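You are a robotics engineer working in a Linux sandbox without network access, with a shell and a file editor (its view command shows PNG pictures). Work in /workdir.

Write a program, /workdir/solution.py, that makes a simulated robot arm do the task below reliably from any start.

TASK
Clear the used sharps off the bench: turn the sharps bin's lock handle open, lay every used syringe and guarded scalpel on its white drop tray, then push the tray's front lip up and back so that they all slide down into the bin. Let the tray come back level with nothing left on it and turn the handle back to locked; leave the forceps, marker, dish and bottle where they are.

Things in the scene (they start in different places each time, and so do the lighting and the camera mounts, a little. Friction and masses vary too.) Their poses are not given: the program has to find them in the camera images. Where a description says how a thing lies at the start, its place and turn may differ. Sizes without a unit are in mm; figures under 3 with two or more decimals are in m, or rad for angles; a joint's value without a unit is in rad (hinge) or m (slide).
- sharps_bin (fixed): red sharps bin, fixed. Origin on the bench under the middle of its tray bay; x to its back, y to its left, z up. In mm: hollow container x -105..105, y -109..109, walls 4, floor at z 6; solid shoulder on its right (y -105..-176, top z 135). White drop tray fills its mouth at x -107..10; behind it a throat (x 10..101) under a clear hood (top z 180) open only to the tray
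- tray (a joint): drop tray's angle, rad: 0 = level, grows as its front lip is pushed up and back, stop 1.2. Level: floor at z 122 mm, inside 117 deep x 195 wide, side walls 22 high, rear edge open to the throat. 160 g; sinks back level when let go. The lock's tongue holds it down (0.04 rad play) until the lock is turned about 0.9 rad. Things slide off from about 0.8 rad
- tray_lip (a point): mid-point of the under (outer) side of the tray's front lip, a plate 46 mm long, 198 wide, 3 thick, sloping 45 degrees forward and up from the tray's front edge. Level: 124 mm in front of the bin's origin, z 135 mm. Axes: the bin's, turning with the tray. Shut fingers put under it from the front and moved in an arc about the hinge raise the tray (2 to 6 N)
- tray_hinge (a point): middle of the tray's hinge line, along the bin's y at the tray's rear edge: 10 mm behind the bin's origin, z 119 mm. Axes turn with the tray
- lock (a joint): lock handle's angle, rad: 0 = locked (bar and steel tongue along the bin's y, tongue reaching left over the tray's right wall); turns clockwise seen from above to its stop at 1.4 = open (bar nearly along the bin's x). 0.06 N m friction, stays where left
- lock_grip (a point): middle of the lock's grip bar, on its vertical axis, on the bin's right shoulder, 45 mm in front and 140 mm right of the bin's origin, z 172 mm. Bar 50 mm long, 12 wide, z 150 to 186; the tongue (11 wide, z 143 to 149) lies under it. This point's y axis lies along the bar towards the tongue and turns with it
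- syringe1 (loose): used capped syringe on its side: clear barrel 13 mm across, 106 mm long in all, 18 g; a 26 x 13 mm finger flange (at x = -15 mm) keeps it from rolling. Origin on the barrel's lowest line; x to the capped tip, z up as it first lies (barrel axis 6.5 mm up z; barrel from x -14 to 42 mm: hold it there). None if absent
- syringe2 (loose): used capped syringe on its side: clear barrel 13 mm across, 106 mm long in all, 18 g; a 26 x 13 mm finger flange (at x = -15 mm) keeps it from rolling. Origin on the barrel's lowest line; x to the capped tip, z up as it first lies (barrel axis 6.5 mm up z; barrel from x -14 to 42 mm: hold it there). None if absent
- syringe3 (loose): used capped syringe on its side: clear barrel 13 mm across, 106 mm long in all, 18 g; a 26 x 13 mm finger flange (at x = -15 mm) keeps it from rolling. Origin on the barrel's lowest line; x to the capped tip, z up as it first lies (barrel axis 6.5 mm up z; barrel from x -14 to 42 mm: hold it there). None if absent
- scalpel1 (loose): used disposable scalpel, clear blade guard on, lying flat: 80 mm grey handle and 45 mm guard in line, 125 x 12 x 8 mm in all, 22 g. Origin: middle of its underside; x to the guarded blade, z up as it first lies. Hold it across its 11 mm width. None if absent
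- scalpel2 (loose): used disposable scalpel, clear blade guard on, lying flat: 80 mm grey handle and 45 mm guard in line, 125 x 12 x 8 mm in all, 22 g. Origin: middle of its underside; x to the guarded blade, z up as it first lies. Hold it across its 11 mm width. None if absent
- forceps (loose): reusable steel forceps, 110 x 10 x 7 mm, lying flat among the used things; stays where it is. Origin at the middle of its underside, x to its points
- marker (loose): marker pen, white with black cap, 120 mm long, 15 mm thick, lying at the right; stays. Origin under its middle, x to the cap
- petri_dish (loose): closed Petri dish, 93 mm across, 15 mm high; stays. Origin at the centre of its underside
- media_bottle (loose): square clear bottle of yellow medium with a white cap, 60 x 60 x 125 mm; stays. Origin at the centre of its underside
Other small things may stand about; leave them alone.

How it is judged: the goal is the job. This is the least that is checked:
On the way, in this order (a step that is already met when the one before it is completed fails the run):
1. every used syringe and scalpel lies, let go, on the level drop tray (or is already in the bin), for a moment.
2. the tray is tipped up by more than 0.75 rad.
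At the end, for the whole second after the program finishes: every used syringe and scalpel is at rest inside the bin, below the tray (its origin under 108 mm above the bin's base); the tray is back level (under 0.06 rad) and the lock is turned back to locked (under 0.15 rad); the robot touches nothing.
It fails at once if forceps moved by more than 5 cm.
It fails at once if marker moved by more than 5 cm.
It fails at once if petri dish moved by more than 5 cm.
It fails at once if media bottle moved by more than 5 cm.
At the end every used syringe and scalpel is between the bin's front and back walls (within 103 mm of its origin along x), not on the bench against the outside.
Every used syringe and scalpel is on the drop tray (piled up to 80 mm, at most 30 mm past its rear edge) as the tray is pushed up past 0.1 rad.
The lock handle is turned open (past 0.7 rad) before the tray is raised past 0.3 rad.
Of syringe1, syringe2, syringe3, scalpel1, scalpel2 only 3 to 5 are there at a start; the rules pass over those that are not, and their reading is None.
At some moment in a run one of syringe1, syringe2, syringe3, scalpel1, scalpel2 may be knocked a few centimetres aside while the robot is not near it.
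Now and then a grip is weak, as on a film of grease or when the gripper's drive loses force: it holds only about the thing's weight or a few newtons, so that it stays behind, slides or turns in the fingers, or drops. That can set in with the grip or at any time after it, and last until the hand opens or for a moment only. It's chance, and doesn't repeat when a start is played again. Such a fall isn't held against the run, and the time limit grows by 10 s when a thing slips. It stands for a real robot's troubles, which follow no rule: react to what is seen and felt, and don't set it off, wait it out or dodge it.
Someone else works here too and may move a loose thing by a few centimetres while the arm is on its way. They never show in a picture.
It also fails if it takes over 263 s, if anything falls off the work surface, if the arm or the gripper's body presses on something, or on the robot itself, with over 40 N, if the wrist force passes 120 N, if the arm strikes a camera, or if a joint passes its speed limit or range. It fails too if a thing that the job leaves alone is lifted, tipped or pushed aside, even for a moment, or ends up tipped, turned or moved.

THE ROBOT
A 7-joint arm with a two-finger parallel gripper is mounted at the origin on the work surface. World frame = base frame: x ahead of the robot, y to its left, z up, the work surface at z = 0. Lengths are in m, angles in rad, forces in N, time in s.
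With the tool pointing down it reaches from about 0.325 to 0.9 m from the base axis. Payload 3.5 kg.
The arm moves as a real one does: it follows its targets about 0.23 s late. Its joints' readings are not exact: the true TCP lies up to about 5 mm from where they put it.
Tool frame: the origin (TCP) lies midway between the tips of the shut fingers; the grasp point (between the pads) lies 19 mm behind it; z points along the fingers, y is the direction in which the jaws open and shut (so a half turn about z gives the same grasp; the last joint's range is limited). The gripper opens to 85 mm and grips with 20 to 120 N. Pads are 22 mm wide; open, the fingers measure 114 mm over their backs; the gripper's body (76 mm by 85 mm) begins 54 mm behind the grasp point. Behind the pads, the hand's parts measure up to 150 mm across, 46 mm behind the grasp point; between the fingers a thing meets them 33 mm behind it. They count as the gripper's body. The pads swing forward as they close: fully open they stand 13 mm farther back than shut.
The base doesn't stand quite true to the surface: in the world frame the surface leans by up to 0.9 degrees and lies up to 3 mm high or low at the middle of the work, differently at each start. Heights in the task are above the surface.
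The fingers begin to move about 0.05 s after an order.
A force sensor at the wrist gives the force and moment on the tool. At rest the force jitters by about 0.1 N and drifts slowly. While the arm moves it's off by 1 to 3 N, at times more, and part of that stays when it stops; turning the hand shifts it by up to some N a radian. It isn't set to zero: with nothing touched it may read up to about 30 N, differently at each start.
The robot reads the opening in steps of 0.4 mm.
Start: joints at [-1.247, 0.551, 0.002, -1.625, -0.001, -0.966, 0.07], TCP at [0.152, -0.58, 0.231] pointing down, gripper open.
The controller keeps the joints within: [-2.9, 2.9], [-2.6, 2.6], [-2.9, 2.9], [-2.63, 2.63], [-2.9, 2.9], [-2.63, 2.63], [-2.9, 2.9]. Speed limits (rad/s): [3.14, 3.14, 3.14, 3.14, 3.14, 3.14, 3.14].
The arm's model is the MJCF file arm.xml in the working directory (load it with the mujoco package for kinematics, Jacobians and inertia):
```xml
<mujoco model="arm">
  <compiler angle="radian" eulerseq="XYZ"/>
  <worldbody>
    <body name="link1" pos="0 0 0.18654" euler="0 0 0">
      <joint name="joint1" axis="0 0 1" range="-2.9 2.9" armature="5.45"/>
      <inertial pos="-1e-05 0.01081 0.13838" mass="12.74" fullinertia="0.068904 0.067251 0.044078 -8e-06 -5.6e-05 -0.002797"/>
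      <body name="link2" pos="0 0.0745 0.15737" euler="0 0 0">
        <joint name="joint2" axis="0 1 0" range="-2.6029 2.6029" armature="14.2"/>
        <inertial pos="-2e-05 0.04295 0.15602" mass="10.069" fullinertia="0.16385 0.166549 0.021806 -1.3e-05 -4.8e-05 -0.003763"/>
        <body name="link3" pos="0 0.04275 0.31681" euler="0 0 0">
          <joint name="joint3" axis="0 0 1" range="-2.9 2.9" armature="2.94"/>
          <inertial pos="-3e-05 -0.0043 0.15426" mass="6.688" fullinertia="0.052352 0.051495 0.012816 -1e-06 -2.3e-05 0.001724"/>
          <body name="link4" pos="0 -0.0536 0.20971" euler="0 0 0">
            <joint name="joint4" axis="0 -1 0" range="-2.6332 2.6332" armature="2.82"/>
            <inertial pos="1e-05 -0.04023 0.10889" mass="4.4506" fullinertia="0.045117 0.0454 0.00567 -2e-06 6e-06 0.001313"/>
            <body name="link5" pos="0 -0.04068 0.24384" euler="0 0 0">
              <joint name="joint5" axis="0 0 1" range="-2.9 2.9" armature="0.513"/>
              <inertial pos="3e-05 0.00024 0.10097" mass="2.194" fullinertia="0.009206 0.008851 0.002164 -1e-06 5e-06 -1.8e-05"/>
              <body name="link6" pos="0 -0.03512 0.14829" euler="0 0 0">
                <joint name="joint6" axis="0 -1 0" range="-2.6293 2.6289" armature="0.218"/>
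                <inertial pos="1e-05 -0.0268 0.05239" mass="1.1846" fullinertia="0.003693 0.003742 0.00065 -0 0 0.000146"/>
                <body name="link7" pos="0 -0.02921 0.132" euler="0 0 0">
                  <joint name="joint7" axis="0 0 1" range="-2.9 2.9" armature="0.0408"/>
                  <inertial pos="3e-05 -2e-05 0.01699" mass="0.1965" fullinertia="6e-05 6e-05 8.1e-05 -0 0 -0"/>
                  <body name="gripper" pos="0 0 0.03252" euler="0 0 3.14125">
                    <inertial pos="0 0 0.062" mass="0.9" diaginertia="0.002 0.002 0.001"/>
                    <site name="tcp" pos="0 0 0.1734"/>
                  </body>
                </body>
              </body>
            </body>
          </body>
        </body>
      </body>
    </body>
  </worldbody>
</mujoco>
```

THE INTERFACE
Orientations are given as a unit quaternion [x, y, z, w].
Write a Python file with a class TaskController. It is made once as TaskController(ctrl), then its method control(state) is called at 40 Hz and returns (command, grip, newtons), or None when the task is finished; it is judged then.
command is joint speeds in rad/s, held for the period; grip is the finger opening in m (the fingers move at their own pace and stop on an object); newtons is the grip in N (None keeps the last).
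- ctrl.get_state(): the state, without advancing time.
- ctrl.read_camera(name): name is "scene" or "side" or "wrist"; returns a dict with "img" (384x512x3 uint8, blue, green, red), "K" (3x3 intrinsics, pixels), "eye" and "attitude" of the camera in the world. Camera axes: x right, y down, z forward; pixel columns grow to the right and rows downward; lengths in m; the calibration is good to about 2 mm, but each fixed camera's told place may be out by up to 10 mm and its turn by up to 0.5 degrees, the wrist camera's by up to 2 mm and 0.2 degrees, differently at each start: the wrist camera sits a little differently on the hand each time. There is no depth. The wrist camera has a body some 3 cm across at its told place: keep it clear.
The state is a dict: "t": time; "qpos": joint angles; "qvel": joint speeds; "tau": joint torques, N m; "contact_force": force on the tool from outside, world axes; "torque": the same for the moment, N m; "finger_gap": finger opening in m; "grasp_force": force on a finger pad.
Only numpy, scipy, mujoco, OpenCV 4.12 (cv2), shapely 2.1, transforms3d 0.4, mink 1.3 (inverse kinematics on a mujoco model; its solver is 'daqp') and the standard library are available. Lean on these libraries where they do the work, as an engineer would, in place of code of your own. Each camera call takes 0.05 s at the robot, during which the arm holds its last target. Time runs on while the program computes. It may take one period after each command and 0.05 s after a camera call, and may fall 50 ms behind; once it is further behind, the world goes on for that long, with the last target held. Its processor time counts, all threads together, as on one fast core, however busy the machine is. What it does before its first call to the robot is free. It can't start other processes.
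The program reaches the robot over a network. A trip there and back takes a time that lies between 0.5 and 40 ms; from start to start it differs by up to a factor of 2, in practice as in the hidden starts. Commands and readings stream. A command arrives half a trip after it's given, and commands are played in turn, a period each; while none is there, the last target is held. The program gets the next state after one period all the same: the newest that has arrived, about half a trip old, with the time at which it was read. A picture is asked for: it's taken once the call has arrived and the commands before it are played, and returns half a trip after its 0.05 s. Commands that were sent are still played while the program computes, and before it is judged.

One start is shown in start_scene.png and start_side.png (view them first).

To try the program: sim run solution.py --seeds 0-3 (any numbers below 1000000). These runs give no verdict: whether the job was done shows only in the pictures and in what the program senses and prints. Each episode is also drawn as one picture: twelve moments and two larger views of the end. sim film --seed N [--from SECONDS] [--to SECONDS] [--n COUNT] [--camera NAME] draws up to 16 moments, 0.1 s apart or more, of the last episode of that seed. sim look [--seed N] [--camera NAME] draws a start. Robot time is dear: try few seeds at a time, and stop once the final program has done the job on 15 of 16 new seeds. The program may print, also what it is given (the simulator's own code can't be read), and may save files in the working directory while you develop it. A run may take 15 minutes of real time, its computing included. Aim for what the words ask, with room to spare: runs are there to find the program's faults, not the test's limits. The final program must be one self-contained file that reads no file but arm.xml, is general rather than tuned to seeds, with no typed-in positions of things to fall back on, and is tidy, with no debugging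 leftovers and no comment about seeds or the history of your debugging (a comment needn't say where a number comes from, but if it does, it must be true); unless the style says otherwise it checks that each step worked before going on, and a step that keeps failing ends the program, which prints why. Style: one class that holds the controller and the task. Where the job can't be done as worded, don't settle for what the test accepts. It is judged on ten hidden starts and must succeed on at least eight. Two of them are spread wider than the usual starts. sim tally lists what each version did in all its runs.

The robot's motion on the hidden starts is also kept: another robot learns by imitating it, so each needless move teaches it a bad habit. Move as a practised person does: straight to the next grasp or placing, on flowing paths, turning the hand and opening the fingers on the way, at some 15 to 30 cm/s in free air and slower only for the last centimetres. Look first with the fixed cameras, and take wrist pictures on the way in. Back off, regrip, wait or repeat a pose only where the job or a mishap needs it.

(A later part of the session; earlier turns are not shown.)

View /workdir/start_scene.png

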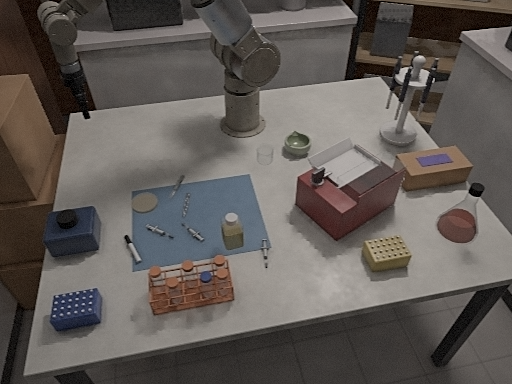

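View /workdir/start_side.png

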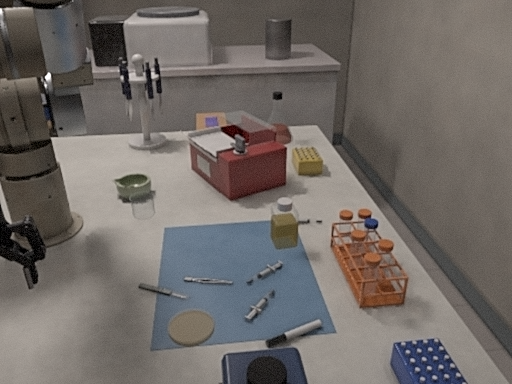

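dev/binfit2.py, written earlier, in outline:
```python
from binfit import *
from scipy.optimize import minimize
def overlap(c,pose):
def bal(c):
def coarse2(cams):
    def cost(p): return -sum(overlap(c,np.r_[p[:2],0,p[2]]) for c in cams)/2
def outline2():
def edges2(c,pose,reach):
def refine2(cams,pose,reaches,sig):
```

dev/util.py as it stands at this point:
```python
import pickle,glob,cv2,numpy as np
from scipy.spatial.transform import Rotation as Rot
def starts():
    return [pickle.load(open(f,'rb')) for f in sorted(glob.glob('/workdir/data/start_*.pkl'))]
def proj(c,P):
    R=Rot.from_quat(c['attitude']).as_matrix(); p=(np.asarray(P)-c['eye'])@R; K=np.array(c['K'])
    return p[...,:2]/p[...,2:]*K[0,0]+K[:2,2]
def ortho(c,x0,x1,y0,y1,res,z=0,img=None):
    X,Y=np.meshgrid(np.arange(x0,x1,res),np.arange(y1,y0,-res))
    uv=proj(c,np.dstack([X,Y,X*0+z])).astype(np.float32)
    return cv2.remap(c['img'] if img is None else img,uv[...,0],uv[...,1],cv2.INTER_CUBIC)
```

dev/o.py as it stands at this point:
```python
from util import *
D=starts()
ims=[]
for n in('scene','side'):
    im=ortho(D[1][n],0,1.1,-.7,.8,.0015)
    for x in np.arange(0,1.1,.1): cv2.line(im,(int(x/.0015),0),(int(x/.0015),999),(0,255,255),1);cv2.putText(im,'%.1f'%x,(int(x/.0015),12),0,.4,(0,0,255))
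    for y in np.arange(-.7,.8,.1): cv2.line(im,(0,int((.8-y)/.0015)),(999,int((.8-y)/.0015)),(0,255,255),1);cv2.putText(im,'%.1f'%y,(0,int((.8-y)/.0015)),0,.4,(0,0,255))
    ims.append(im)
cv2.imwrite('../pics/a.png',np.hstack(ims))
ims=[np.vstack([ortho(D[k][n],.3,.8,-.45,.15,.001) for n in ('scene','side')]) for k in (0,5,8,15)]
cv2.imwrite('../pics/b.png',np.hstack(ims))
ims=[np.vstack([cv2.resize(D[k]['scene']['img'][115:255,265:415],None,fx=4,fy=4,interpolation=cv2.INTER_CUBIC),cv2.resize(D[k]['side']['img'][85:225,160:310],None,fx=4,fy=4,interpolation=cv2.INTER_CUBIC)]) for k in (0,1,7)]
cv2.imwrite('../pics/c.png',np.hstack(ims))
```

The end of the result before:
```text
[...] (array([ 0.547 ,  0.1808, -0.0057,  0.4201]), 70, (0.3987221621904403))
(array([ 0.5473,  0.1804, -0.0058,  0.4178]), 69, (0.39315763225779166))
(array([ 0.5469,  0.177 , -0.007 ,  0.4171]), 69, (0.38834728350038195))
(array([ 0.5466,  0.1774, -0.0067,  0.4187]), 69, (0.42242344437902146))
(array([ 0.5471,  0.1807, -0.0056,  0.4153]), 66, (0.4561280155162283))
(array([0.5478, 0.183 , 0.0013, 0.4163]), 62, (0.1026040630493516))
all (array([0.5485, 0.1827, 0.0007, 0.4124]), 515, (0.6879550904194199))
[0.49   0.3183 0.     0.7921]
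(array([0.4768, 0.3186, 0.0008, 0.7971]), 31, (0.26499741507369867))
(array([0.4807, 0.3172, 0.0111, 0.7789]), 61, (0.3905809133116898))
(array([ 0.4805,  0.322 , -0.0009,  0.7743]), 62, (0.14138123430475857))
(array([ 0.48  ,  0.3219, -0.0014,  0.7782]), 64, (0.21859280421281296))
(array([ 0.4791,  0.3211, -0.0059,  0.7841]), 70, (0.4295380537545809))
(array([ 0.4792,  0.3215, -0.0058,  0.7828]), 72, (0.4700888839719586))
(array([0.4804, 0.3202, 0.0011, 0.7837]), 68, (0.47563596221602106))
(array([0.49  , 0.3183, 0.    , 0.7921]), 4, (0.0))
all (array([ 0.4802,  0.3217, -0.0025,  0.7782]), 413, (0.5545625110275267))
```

```bash
cd /workdir; cat > dev/core.py <<'E'
from collections import deque
from types import SimpleNamespace

import cv2
import mink
import mujoco
import numpy as np
from scipy.optimize import least_squares, minimize
from scipy.spatial.transform import Rotation

DT = 0.025
START_JOINTS = np.array([-1.247, 0.551, 0.002, -1.625, -0.001, -0.966, 0.07])
FAST, TURN_RATE = 0.29, 1.5
LOCK = np.array([-0.045, -0.140, 0.0])


class TaskController:
    def __init__(self, ctrl):
        cv2.setNumThreads(1)
        self.ctrl = ctrl
        self.model = mujoco.MjModel.from_xml_path("arm.xml")
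        self.target = mink.Configuration(self.model)
        self.measured = mink.Configuration(self.model)
        self.tool_task = mink.FrameTask("tcp", "site", position_cost=1.0, orientation_cost=0.5)
        self.posture_task = mink.PostureTask(self.model, cost=[1e-3, 1e-3, 0.01, 1e-3, 0.01, 1e-3, 1e-3], gain=0.05)
        self.limits = [mink.ConfigurationLimit(self.model, min_distance_from_limits=0.04),
                       mink.VelocityLimit(self.model, {f"joint{i}": 2.2 for i in range(1, 8)})]
        self.plan = deque()
        self.recent = deque(maxlen=10)
        self.opening, self.newtons = 0.085, 20.0
        self.white = {}
        self.steps = self.job()

    def control(self, state):
        self.state = state
        if next(self.steps, "done") == "done":
            return None
        return self.joint_speeds(), self.opening, self.newtons

    def joint_speeds(self):
        self.recent.append(self.plan.popleft() if self.plan else self.recent[-1])
        pose = np.mean(self.recent, axis=0)
        self.tool_task.set_target(mink.SE3.from_rotation_and_translation(mink.SO3.from_matrix(self.axes(pose)), pose[:3]))
        speeds = mink.solve_ik(self.target, [self.tool_task, self.posture_task], DT, "daqp", limits=self.limits)
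        self.target.integrate_inplace(speeds, DT)
        return speeds

    @staticmethod
    def axes(pose):
        c, s = np.cos(pose[3]), np.sin(pose[3])
        return Rotation.from_rotvec([pose[4], pose[5], 0]).as_matrix() @ np.array([[c, s, 0], [s, -c, 0], [0, 0, -1]])

    def tcp(self):
        self.measured.update(self.state["qpos"])
        return self.measured.data.site_xpos[0].copy()

    def add(self, path, speed=FAST):
        path = np.vstack([self.plan[-1] if self.plan else self.recent[-1], path])
        step = np.diff(path, axis=0)
        time = np.r_[0, np.cumsum(np.maximum(np.linalg.norm(step[:, :3], axis=1) / speed, np.linalg.norm(step[:, 3:], axis=1) / TURN_RATE))]
        ticks = np.linspace(0, time[-1], max(1, round(time[-1] / DT)) + 1)[1:]
        self.plan.extend(np.column_stack([np.interp(ticks, time, column) for column in path.T]))

    @staticmethod
    def curve(*p):
        u = np.linspace(0, 1, 30)[:, None]
        p = [np.asarray(x, float) for x in p]
        while len(p) > 1:
            p = [a * (1 - u) + b * u for a, b in zip(p, p[1:])]
        return p[0]

    def settle(self, tol=0.002):
        while self.plan:
            yield
        for _ in range(40):
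            if np.linalg.norm(self.tcp() - self.recent[-1][:3]) < tol and np.abs(self.state["qvel"]).max() < 0.06: return
            yield

    def wait(self, t):
        for _ in range(round(t / DT)):
            yield

    def picture(self, name):
        return self.ctrl.read_camera(name)

    def job(self):
        import sys; sys.path.insert(0, '/workdir/dev')
        from binfit2 import coarse2, refine2, place
        self.target.update(START_JOINTS)
        self.posture_task.set_target(START_JOINTS * [1, 1, 0, 1, 0, 1, 1])
        R = self.target.data.site_xmat[0]
        home = np.r_[self.target.data.site_xpos[0], np.arctan2(R[3], R[0]), 0, 0]
        self.recent.extend([home] * 10)
        fixed = [self.picture(n) for n in ("scene", "side")]
        self.picture('wrist')
        _, b = coarse2(fixed)
        lock = lambda z, a=0: np.r_[place(b, LOCK + [0, 0, z]), b[3] - np.pi / 2 - a, 0, 0]
        self.add(self.curve(home, [.42, -.5, .31, home[3], 0, 0], [.52, -.38, .31, home[3], 0, 0], lock(.33), lock(.235)))
        views = []; k = 0
        while self.plan:
            k += 1
            if k % 16 == 0 and k > 30: views.append(self.picture('wrist'))
            yield
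        self.opening = .04
        views.append(self.picture('wrist'))
        o = refine2(views[-3:], b, (.025, .008, .004), np.array([.1, .1, .01, 1])); print(b, o[:3]); b = o[0]
        self.add([lock(.21), lock(.158)], .12)
        yield from self.settle()
        f = self.state['contact_force']
        self.picture('wrist')
        self.opening = 0
        yield from self.wait(.4)
        print('grip', self.state['finger_gap'], self.state['grasp_force'], self.state['contact_force'] - f)
        self.add([lock(.158, 1.25)])
        for i in range(5):
            yield from self.wait(.3)
            print(self.state['finger_gap'], self.state['grasp_force'], self.state['contact_force'] - f, self.state['torque'][2], self.state['qpos'][6])
        self.opening = .035
        yield from self.wait(.2)
        self.add([lock(.25, 1.25)])
        yield from self.wait(.6)
        self.picture('wrist')
E
cat > dev/wrap.py <<'E'

_Base = TaskController
class _Ctrl:
    def __init__(s, c, owner): s.c = c; s.o = owner
    def get_state(s): return s.c.get_state()
    def read_camera(s, n):
        d = s.c.read_camera(n); s.o._pics.append(dict(d, name=n, st=s.o.state)); return d
class TaskController(_Base):
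    def __init__(s, ctrl):
        s._pics = []; s._log = []; np.set_printoptions(precision=4, suppress=True, linewidth=200)
        super().__init__(_Ctrl(ctrl, s))
    def control(s, st):
        import pickle, time
        t = time.process_time()
        try: out = super().control(st)
        except Exception:
            import traceback; print(traceback.format_exc()); out = None
        s._log.append(dict(st, qt=s.target.q, opening=s.opening, cpu=time.process_time() - t))
        if out is None:
            key = '%.4f' % s._pics[0]['eye'][0]
            pickle.dump(dict(log=s._log, pics=s._pics), open('/workdir/data/%s_%s.pkl' % (TAG, key), 'wb')); print('key', key)
        return out
E
(cat dev/core.py; echo "TAG='sv'"; cat dev/wrap.py) > dev/t.py; sim run dev/t.py --seeds 0-1
```

```text
seed 0: ran (8.67 s, 0.06 s of it while the program computed)
  peaks (forces smoothed over 0.04 s; joint_speed as a share of its limit): {'wrist_N': 12.12, 'joint_speed': 0.48}
  printed:
    [0.5455 0.1879 0.     0.3773] (array([ 0.5477,  0.1854, -0.0022,  0.4102]), 200, np.float64(0.4596407402423963))
    grip 0.011542 23.630442917346954 [-0.3632  0.0488  5.0651]
    0.011542 22.73979753255844 [ 0.931  -0.546   5.4403] 0.2032180968666665 1.3638877669474743
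    0.011542 22.221041321754456 [4.8948 0.1717 5.4493] 0.2399294584233179 1.71879742588082
    0.011542 22.193048000335693 [11.2215 -3.5839  2.9017] 0.2659488631972693 2.163999981391024
    0.011542 21.970629394054413 [13.1902 -6.8954  0.0795] 0.2366728891714713 2.4898955008053885
    0.011542 21.94356232881546 [13.4548 -6.1718 -0.7521] 0.22166796270621641 2.5439958382189163
    key 1.4692
seed 1: ran (9.34 s, 0.05 s of it while the program computed)
  peaks (forces smoothed over 0.04 s; joint_speed as a share of its limit): {'wrist_N': 13.55, 'joint_speed': 0.48}
  printed:
    [0.49   0.3183 0.     0.7921] (array([ 0.4807,  0.3242, -0.0092,  0.7761]), 185, np.float64(0.6424352657410841))
    grip 0.011940000000000001 23.684309720993042 [-4.1894 -1.8208  7.0022]
    0.011940000000000001 23.01404893398285 [-4.0629 -2.8739  6.0013] 0.013018090711780133 1.261473853300614
    0.011940000000000001 24.255900979042053 [ 1.9217 -1.2007  3.6852] 0.11238145708825883 1.6100245310596417
    0.011940000000000001 25.471946597099304 [ 5.5347 -0.9771 -0.2897] 0.21036958552591728 2.0545839262980037
    0.011940000000000001 23.954199850559235 [10.053  -2.701  -4.7457] 0.27659322275558496 2.38873828560771
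    0.011940000000000001 23.522955179214478 [ 9.7763 -2.8647 -5.1586] 0.27770346712740346 2.44665838091668
    key 1.4862
seed 0 drawn, picture: /workdir/pics/film_22_0.png
seed 1 drawn, picture: /workdir/pics/film_22_1.png
2 run
```

```bash
cd /workdir; sim run dev/t.py --seeds 2-15 | grep -E "seed.*ran|peaks|array|key" | cut -c1-150; cd dev; cat > o5.py <<'E'
from util import *
import sys
fs=sorted(glob.glob('../data/sv_*'))
E=pickle.load(open(fs[int(sys.argv[1])],'rb'))['pics']
ims=[c['img'] for c in E]; ims+=[ims[0]*0]*16
cv2.imwrite('../pics/a.png',np.vstack([np.hstack(ims[i*4:i*4+4]) for i in range(4)]))
E
python o5.py 4; ls ../data | grep sv
```

View /workdir/pics/a.png

```text
seed 2: ran (9.1 s, 0.05 s of it while the program computed)
  peaks (forces smoothed over 0.04 s; joint_speed as a share of its limit): {'wrist_N': 19.74, 'joint_speed': 0.48}
    [0.4773 0.3113 0.     0.4071] (array([ 0.4709,  0.3045, -0.0066,  0.4295]), 149, np.float64(0.340550612333285))
    key 1.4842
seed 3: ran (9.15 s, 0.05 s of it while the program computed)
  peaks (forces smoothed over 0.04 s; joint_speed as a share of its limit): {'wrist_N': 8.47, 'joint_speed': 0.48}
    [0.5308 0.2968 0.     0.6215] (array([ 0.52  ,  0.3005, -0.0062,  0.6331]), 158, np.float64(0.45302504768197516))
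    key 1.4717
seed 4: ran (9.01 s, 0.05 s of it while the program computed)
  peaks (forces smoothed over 0.04 s; joint_speed as a share of its limit): {'wrist_N': 14.75, 'joint_speed': 0.48}
    [0.4627 0.2725 0.     0.4021] (array([ 0.4691,  0.2717, -0.0073,  0.4253]), 157, np.float64(0.4493577809304139))
    key 1.4940
seed 5: ran (9.1 s, 0.05 s of it while the program computed)
  peaks (forces smoothed over 0.04 s; joint_speed as a share of its limit): {'wrist_N': 7.57, 'joint_speed': 0.48}
    [0.531  0.2972 0.     0.4879] (array([ 0.5315,  0.2927, -0.0059,  0.5216]), 169, np.float64(0.39194672479833037))
    key 1.4775
seed 6: ran (8.94 s, 0.05 s of it while the program computed)
  peaks (forces smoothed over 0.04 s; joint_speed as a share of its limit): {'wrist_N': 14.38, 'joint_speed': 0.48}
    [0.5789 0.2482 0.     0.5454] (array([ 0.5746,  0.2464, -0.0041,  0.544 ]), 133, np.float64(0.48226561021349124))
    key 1.4829
seed 7: ran (8.77 s, 0.05 s of it while the program computed)
  peaks (forces smoothed over 0.04 s; joint_speed as a share of its limit): {'wrist_N': 7.85, 'joint_speed': 0.48}
    [0.5267 0.2011 0.     0.4864] (array([ 0.5331,  0.19  , -0.0027,  0.4913]), 215, np.float64(0.43181677478866703))
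    key 1.4548
seed 8: ran (8.92 s, 0.05 s of it while the program computed)
  peaks (forces smoothed over 0.04 s; joint_speed as a share of its limit): {'wrist_N': 8.39, 'joint_speed': 0.48}
    [0.5861 0.1933 0.     0.7338] (array([ 0.5727,  0.2037, -0.0084,  0.7149]), 172, np.float64(0.45382639404456593))
    key 1.5099
seed 9: ran (9.06 s)
  peaks (forces smoothed over 0.04 s; joint_speed as a share of its limit): {'wrist_N': 9.27, 'joint_speed': 0.48}
    [0.5215 0.2602 0.     0.7134] (array([ 0.5217,  0.257 , -0.011 ,  0.7249]), 100, np.float64(0.5835185768877452))
    key 1.4846
seed 10: ran (9.07 s)
  peaks (forces smoothed over 0.04 s; joint_speed as a share of its limit): {'wrist_N': 15.28, 'joint_speed': 0.48}
    [0.4904 0.2893 0.     0.4609] (array([ 0.4891,  0.2747, -0.0071,  0.4521]), 150, np.float64(0.6685372840889305))
    key 1.4828
seed 11: ran (8.97 s, 0.05 s of it while the program computed)
  peaks (forces smoothed over 0.04 s; joint_speed as a share of its limit): {'wrist_N': 20.2, 'joint_speed': 0.48}
    [0.5683 0.215  0.     0.4172] (array([ 0.5659,  0.2249, -0.0117,  0.4106]), 195, np.float64(0.4503063603438632))
    key 1.4568
seed 12: ran (8.76 s, 0.06 s of it while the program computed)
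  peaks (forces smoothed over 0.04 s; joint_speed as a share of its limit): {'wrist_N': 7.86, 'joint_speed': 0.48}
    [0.5151 0.1838 0.     0.4543] (array([ 0.5129,  0.1854, -0.0051,  0.459 ]), 214, np.float64(0.44279010967357857))
    key 1.4642
seed 13: ran (9.09 s)
  peaks (forces smoothed over 0.04 s; joint_speed as a share of its limit): {'wrist_N': 16.47, 'joint_speed': 0.48}
    [0.493  0.3231 0.     0.4815] (array([ 0.49  ,  0.3185, -0.0071,  0.5004]), 101, np.float64(0.07044723569809942))
    key 1.5004
seed 14: ran (8.85 s)
  peaks (forces smoothed over 0.04 s; joint_speed as a share of its limit): {'wrist_N': 6.97, 'joint_speed': 0.48}
    [0.5752 0.2002 0.     0.766 ] (array([ 0.5795,  0.2041, -0.0068,  0.7358]), 156, np.float64(0.40868244878591475))
    key 1.4793
seed 15: ran (8.69 s, 0.05 s of it while the program computed)
  peaks (forces smoothed over 0.04 s; joint_speed as a share of its limit): {'wrist_N': 17.78, 'joint_speed': 0.48}
    [0.6421 0.1339 0.     0.4131] (array([ 0.6425,  0.1361, -0.0073,  0.4134]), 210, np.float64(0.7577686885706265))
    key 1.4668
sv_1.4548.pkl
sv_1.4568.pkl
sv_1.4642.pkl
sv_1.4668.pkl
sv_1.4692.pkl
sv_1.4717.pkl
sv_1.4775.pkl
sv_1.4793.pkl
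sv_1.4828.pkl
sv_1.4829.pkl
sv_1.4842.pkl
sv_1.4846.pkl
sv_1.4862.pkl
sv_1.4940.pkl
sv_1.5004.pkl
sv_1.5099.pkl
```

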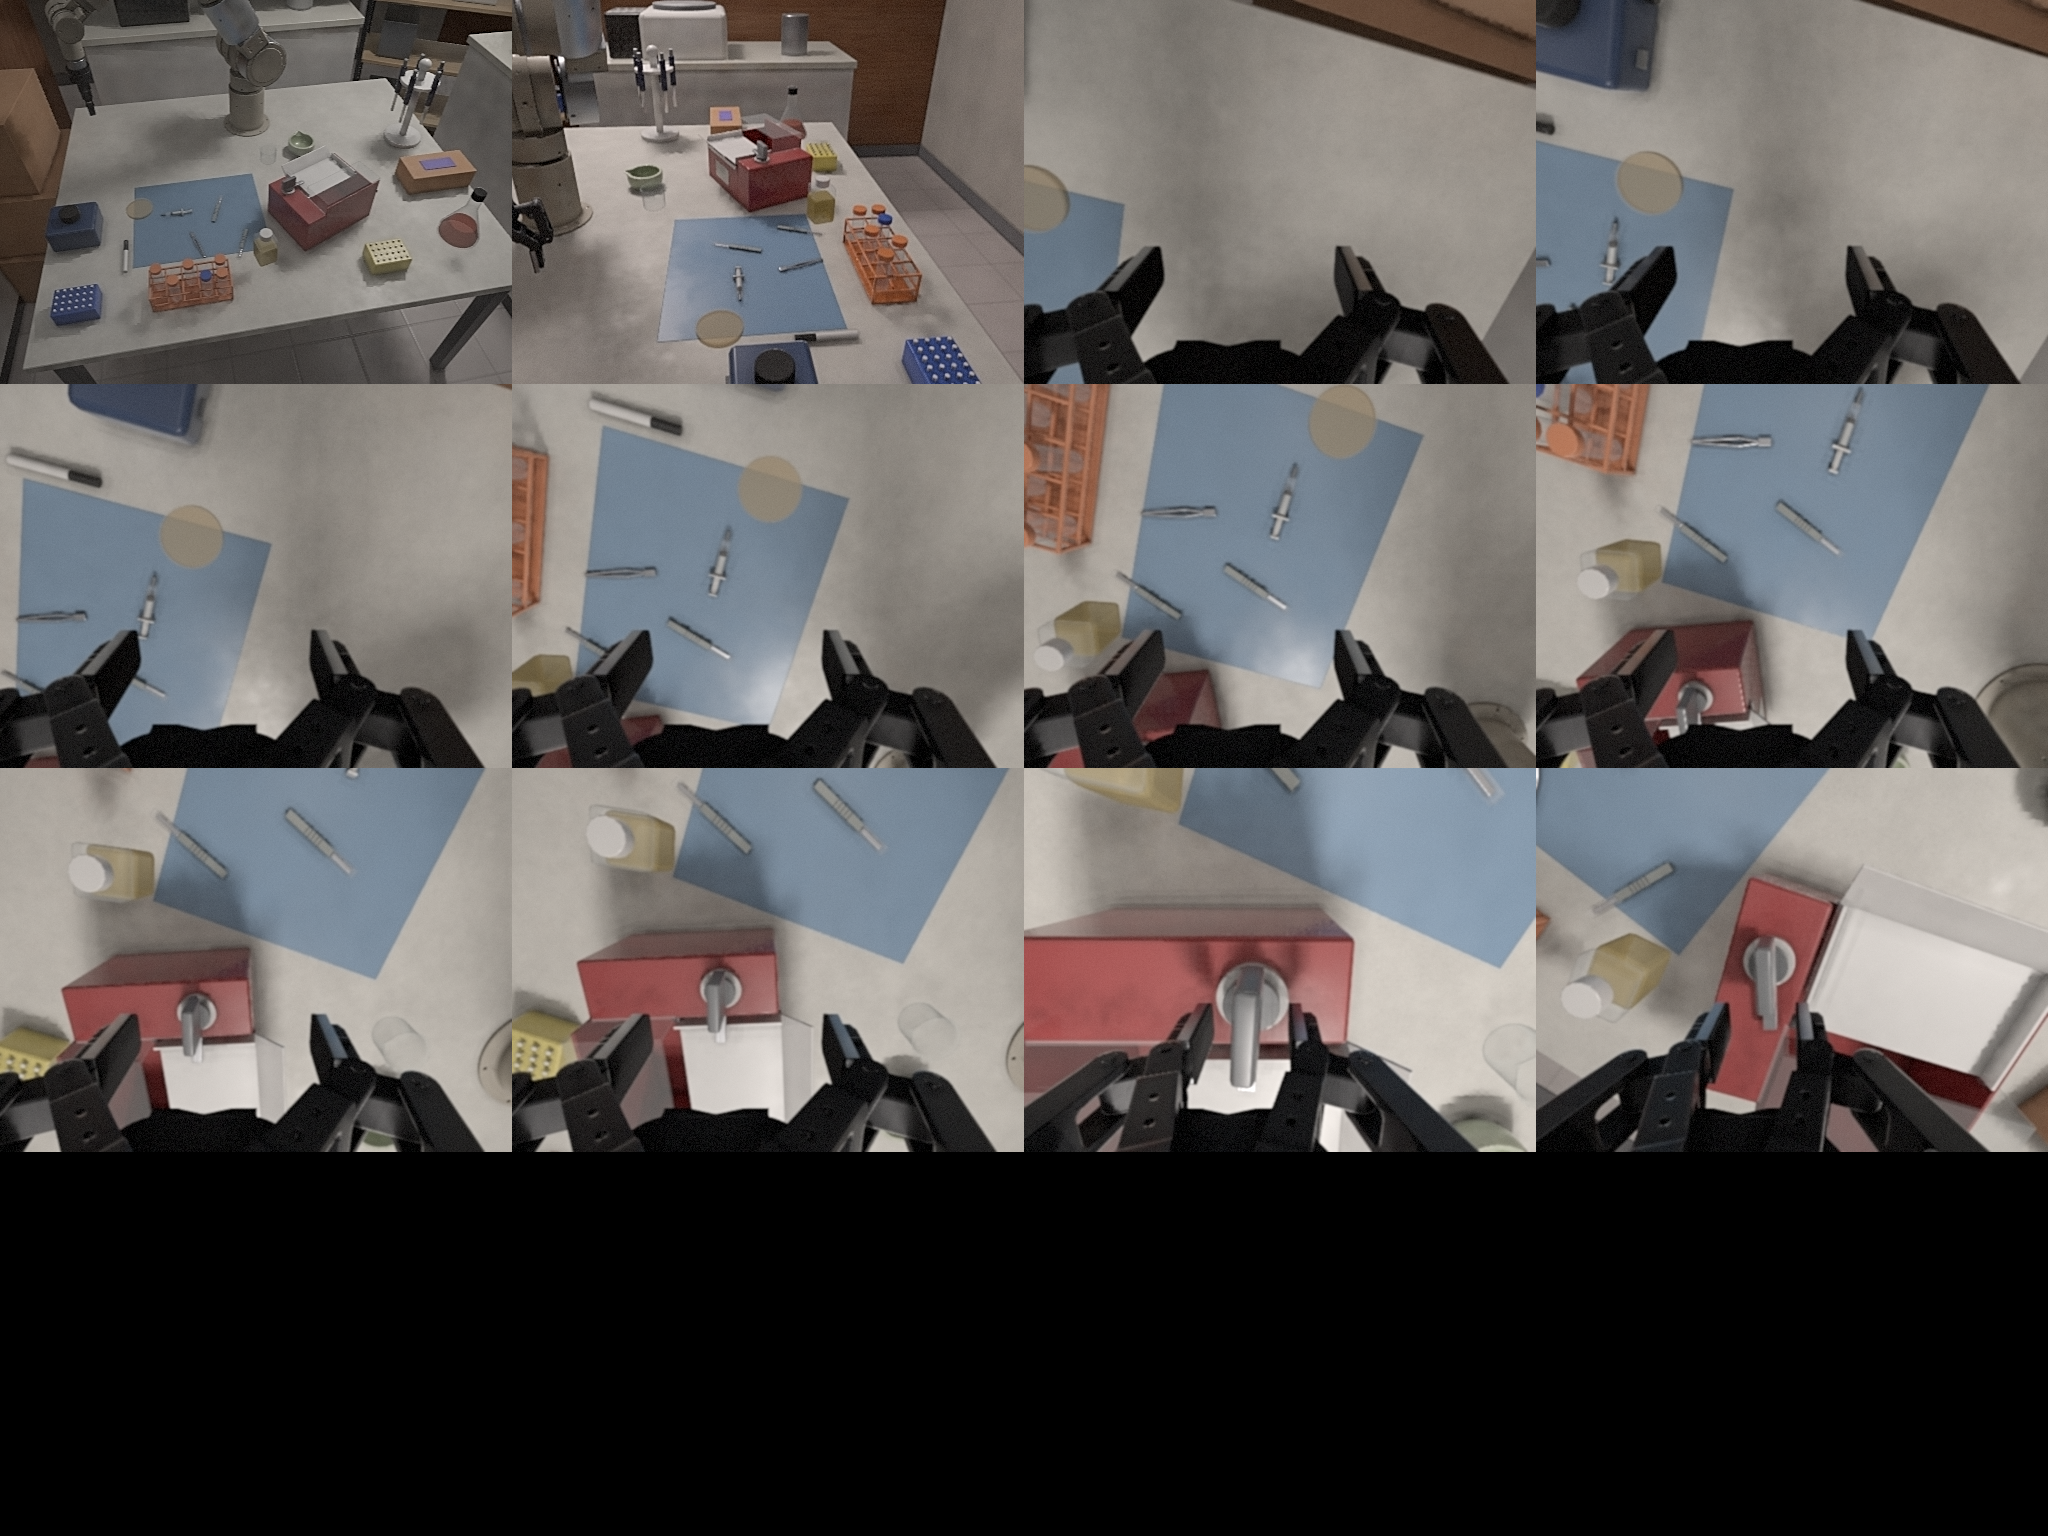

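```bash
cd /workdir/dev; cat > det.py <<'E'
from binfit2 import *
import sys
cv2.setNumThreads(1)
def usable(c,b):
    img=c['img']
    bad=np.zeros(img.shape[:2],np.uint8)
    if c['name']=='wrist':
        dark=(cv2.blur(img,(5,5)).max(2)<42).astype(np.uint8); dark[:225]=0
        n,lab=cv2.connectedComponents(dark); keep=np.zeros(n,np.uint8); keep[lab[-1]]=1; keep[0]=0
        bad=cv2.dilate(keep[lab],np.ones((21,21),np.uint8))
    for part in BOXES+[TRAY]:
        P=place(b,part); 
        if ((P-c['eye'])@Rot.from_quat(c['attitude']).as_matrix()[:,2]).min()<.02: continue
        cv2.fillConvexPoly(bad,cv2.convexHull(proj(c,P).astype(np.int32)),1)
    return 1-bad
def H(c,o,ex,ey):
    R=Rot.from_quat(c['attitude']).as_matrix()
    return np.array(c['K'])@R.T@np.c_[ex,ey,o-c['eye']]
def warp(im,h,size,fl=cv2.INTER_LINEAR): return cv2.warpPerspective(im,h,size,flags=fl|cv2.WARP_INVERSE_MAP,borderMode=cv2.BORDER_CONSTANT if im.ndim==2 else cv2.BORDER_REPLICATE)
RES=.003
ANG=np.arange(20)*np.pi/20
def kern(a):
    y,x=np.mgrid[-19:20,-19:20]*RES; u=x*np.cos(a)+y*np.sin(a); v=-x*np.sin(a)+y*np.cos(a)
    L=np.clip((.055-abs(u))/RES,0,1); core=L*np.clip((.009-abs(v))/RES,0,1); fl=L*np.clip((.006-abs(abs(v)-.019))/RES,0,1)
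    return (core/core.sum()-fl/fl.sum()).astype(np.float32)
KS=[kern(a) for a in ANG]
def cands(c,ok,z=.005):
    o=np.array([.2,-.64,z]); h=H(c,o,[RES,0,0],[0,RES,0]); size=(220,300)
    top=warp(c['img'],h,size); v=warp(ok,h,size,0)
    bg=cv2.medianBlur(top,15)
    d=cv2.absdiff(top,bg).max(2)/(bg.mean(2,dtype=np.float32)+20)
    d=np.clip((d-.025)/.09,0,1)*v
    r=np.array([cv2.filter2D(d,-1,k) for k in KS]); best=r.max(0)
    pk=np.argwhere((best>=cv2.dilate(best,np.ones((7,7))))&(best>.12))
    out=[]
    for y,x in sorted(pk,key=lambda p:-best[p[0],p[1]]):
        p=o+[x*RES,y*RES,0]; a=ANG[r[:,y,x].argmax()]
        out.append((p,a,best[y,x]))
    return out,d
def patch(c,p,a,im=None,size=(170,44),res=.001):
    ex=np.array([np.cos(a),np.sin(a),0])*res; ey=np.array([-np.sin(a),np.cos(a),0])*res
    return warp(c['img'] if im is None else im,H(c,p-ex*(size[0]-1)/2-ey*(size[1]-1)/2,ex,ey),size)
def load(f):
    E=pickle.load(open(f,'rb'))['pics']; _,b=coarse2(E[:2]); return E,b
if __name__=='__main__':
    rows=[];ds=[]
    for f in sorted(glob.glob('../data/sv_*')):
        E,b=load(f); ims=[]
        for c in (E[6],E[8]):
            t=time.time(); C,d=cands(c,usable(c,b)); t=time.time()-t
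            ds.append(d)
            for p,a,s in C[:9]:
                im=patch(c,p,a); cv2.putText(im,'%.2f'%s,(0,9),0,.3,(0,255,255)); ims.append(im)
            ims+=[np.zeros((44,170,3),np.uint8)]*9; rows.append(np.hstack(ims[:9])); ims=[]
        print(t,len(C))
    cv2.imwrite('../pics/a.png',cv2.resize(np.vstack(rows),None,fx=1.3,fy=1.3))
    cv2.imwrite('../pics/b.png',np.vstack([np.hstack(ds[i*8:i*8+8]) for i in range(4)])*255)
E
python det.py
```

View /workdir/pics/a.png

View /workdir/pics/b.png

```text
0.0958700180053711 40
0.09671354293823242 36
0.09862685203552246 68
0.09470796585083008 69
0.09633564949035645 48
0.09879016876220703 57
0.09904742240905762 53
0.09522366523742676 57
0.09729409217834473 33
0.10045576095581055 56
0.10100436210632324 52
0.0946345329284668 58
0.0943610668182373 29
0.09994816780090332 36
0.10144233703613281 63
0.09490537643432617 39
[ WARN:0@4.906] global loadsave.cpp:1063 imwrite_ Unsupported depth image for selected encoder is fallbacked to CV_8U.
```

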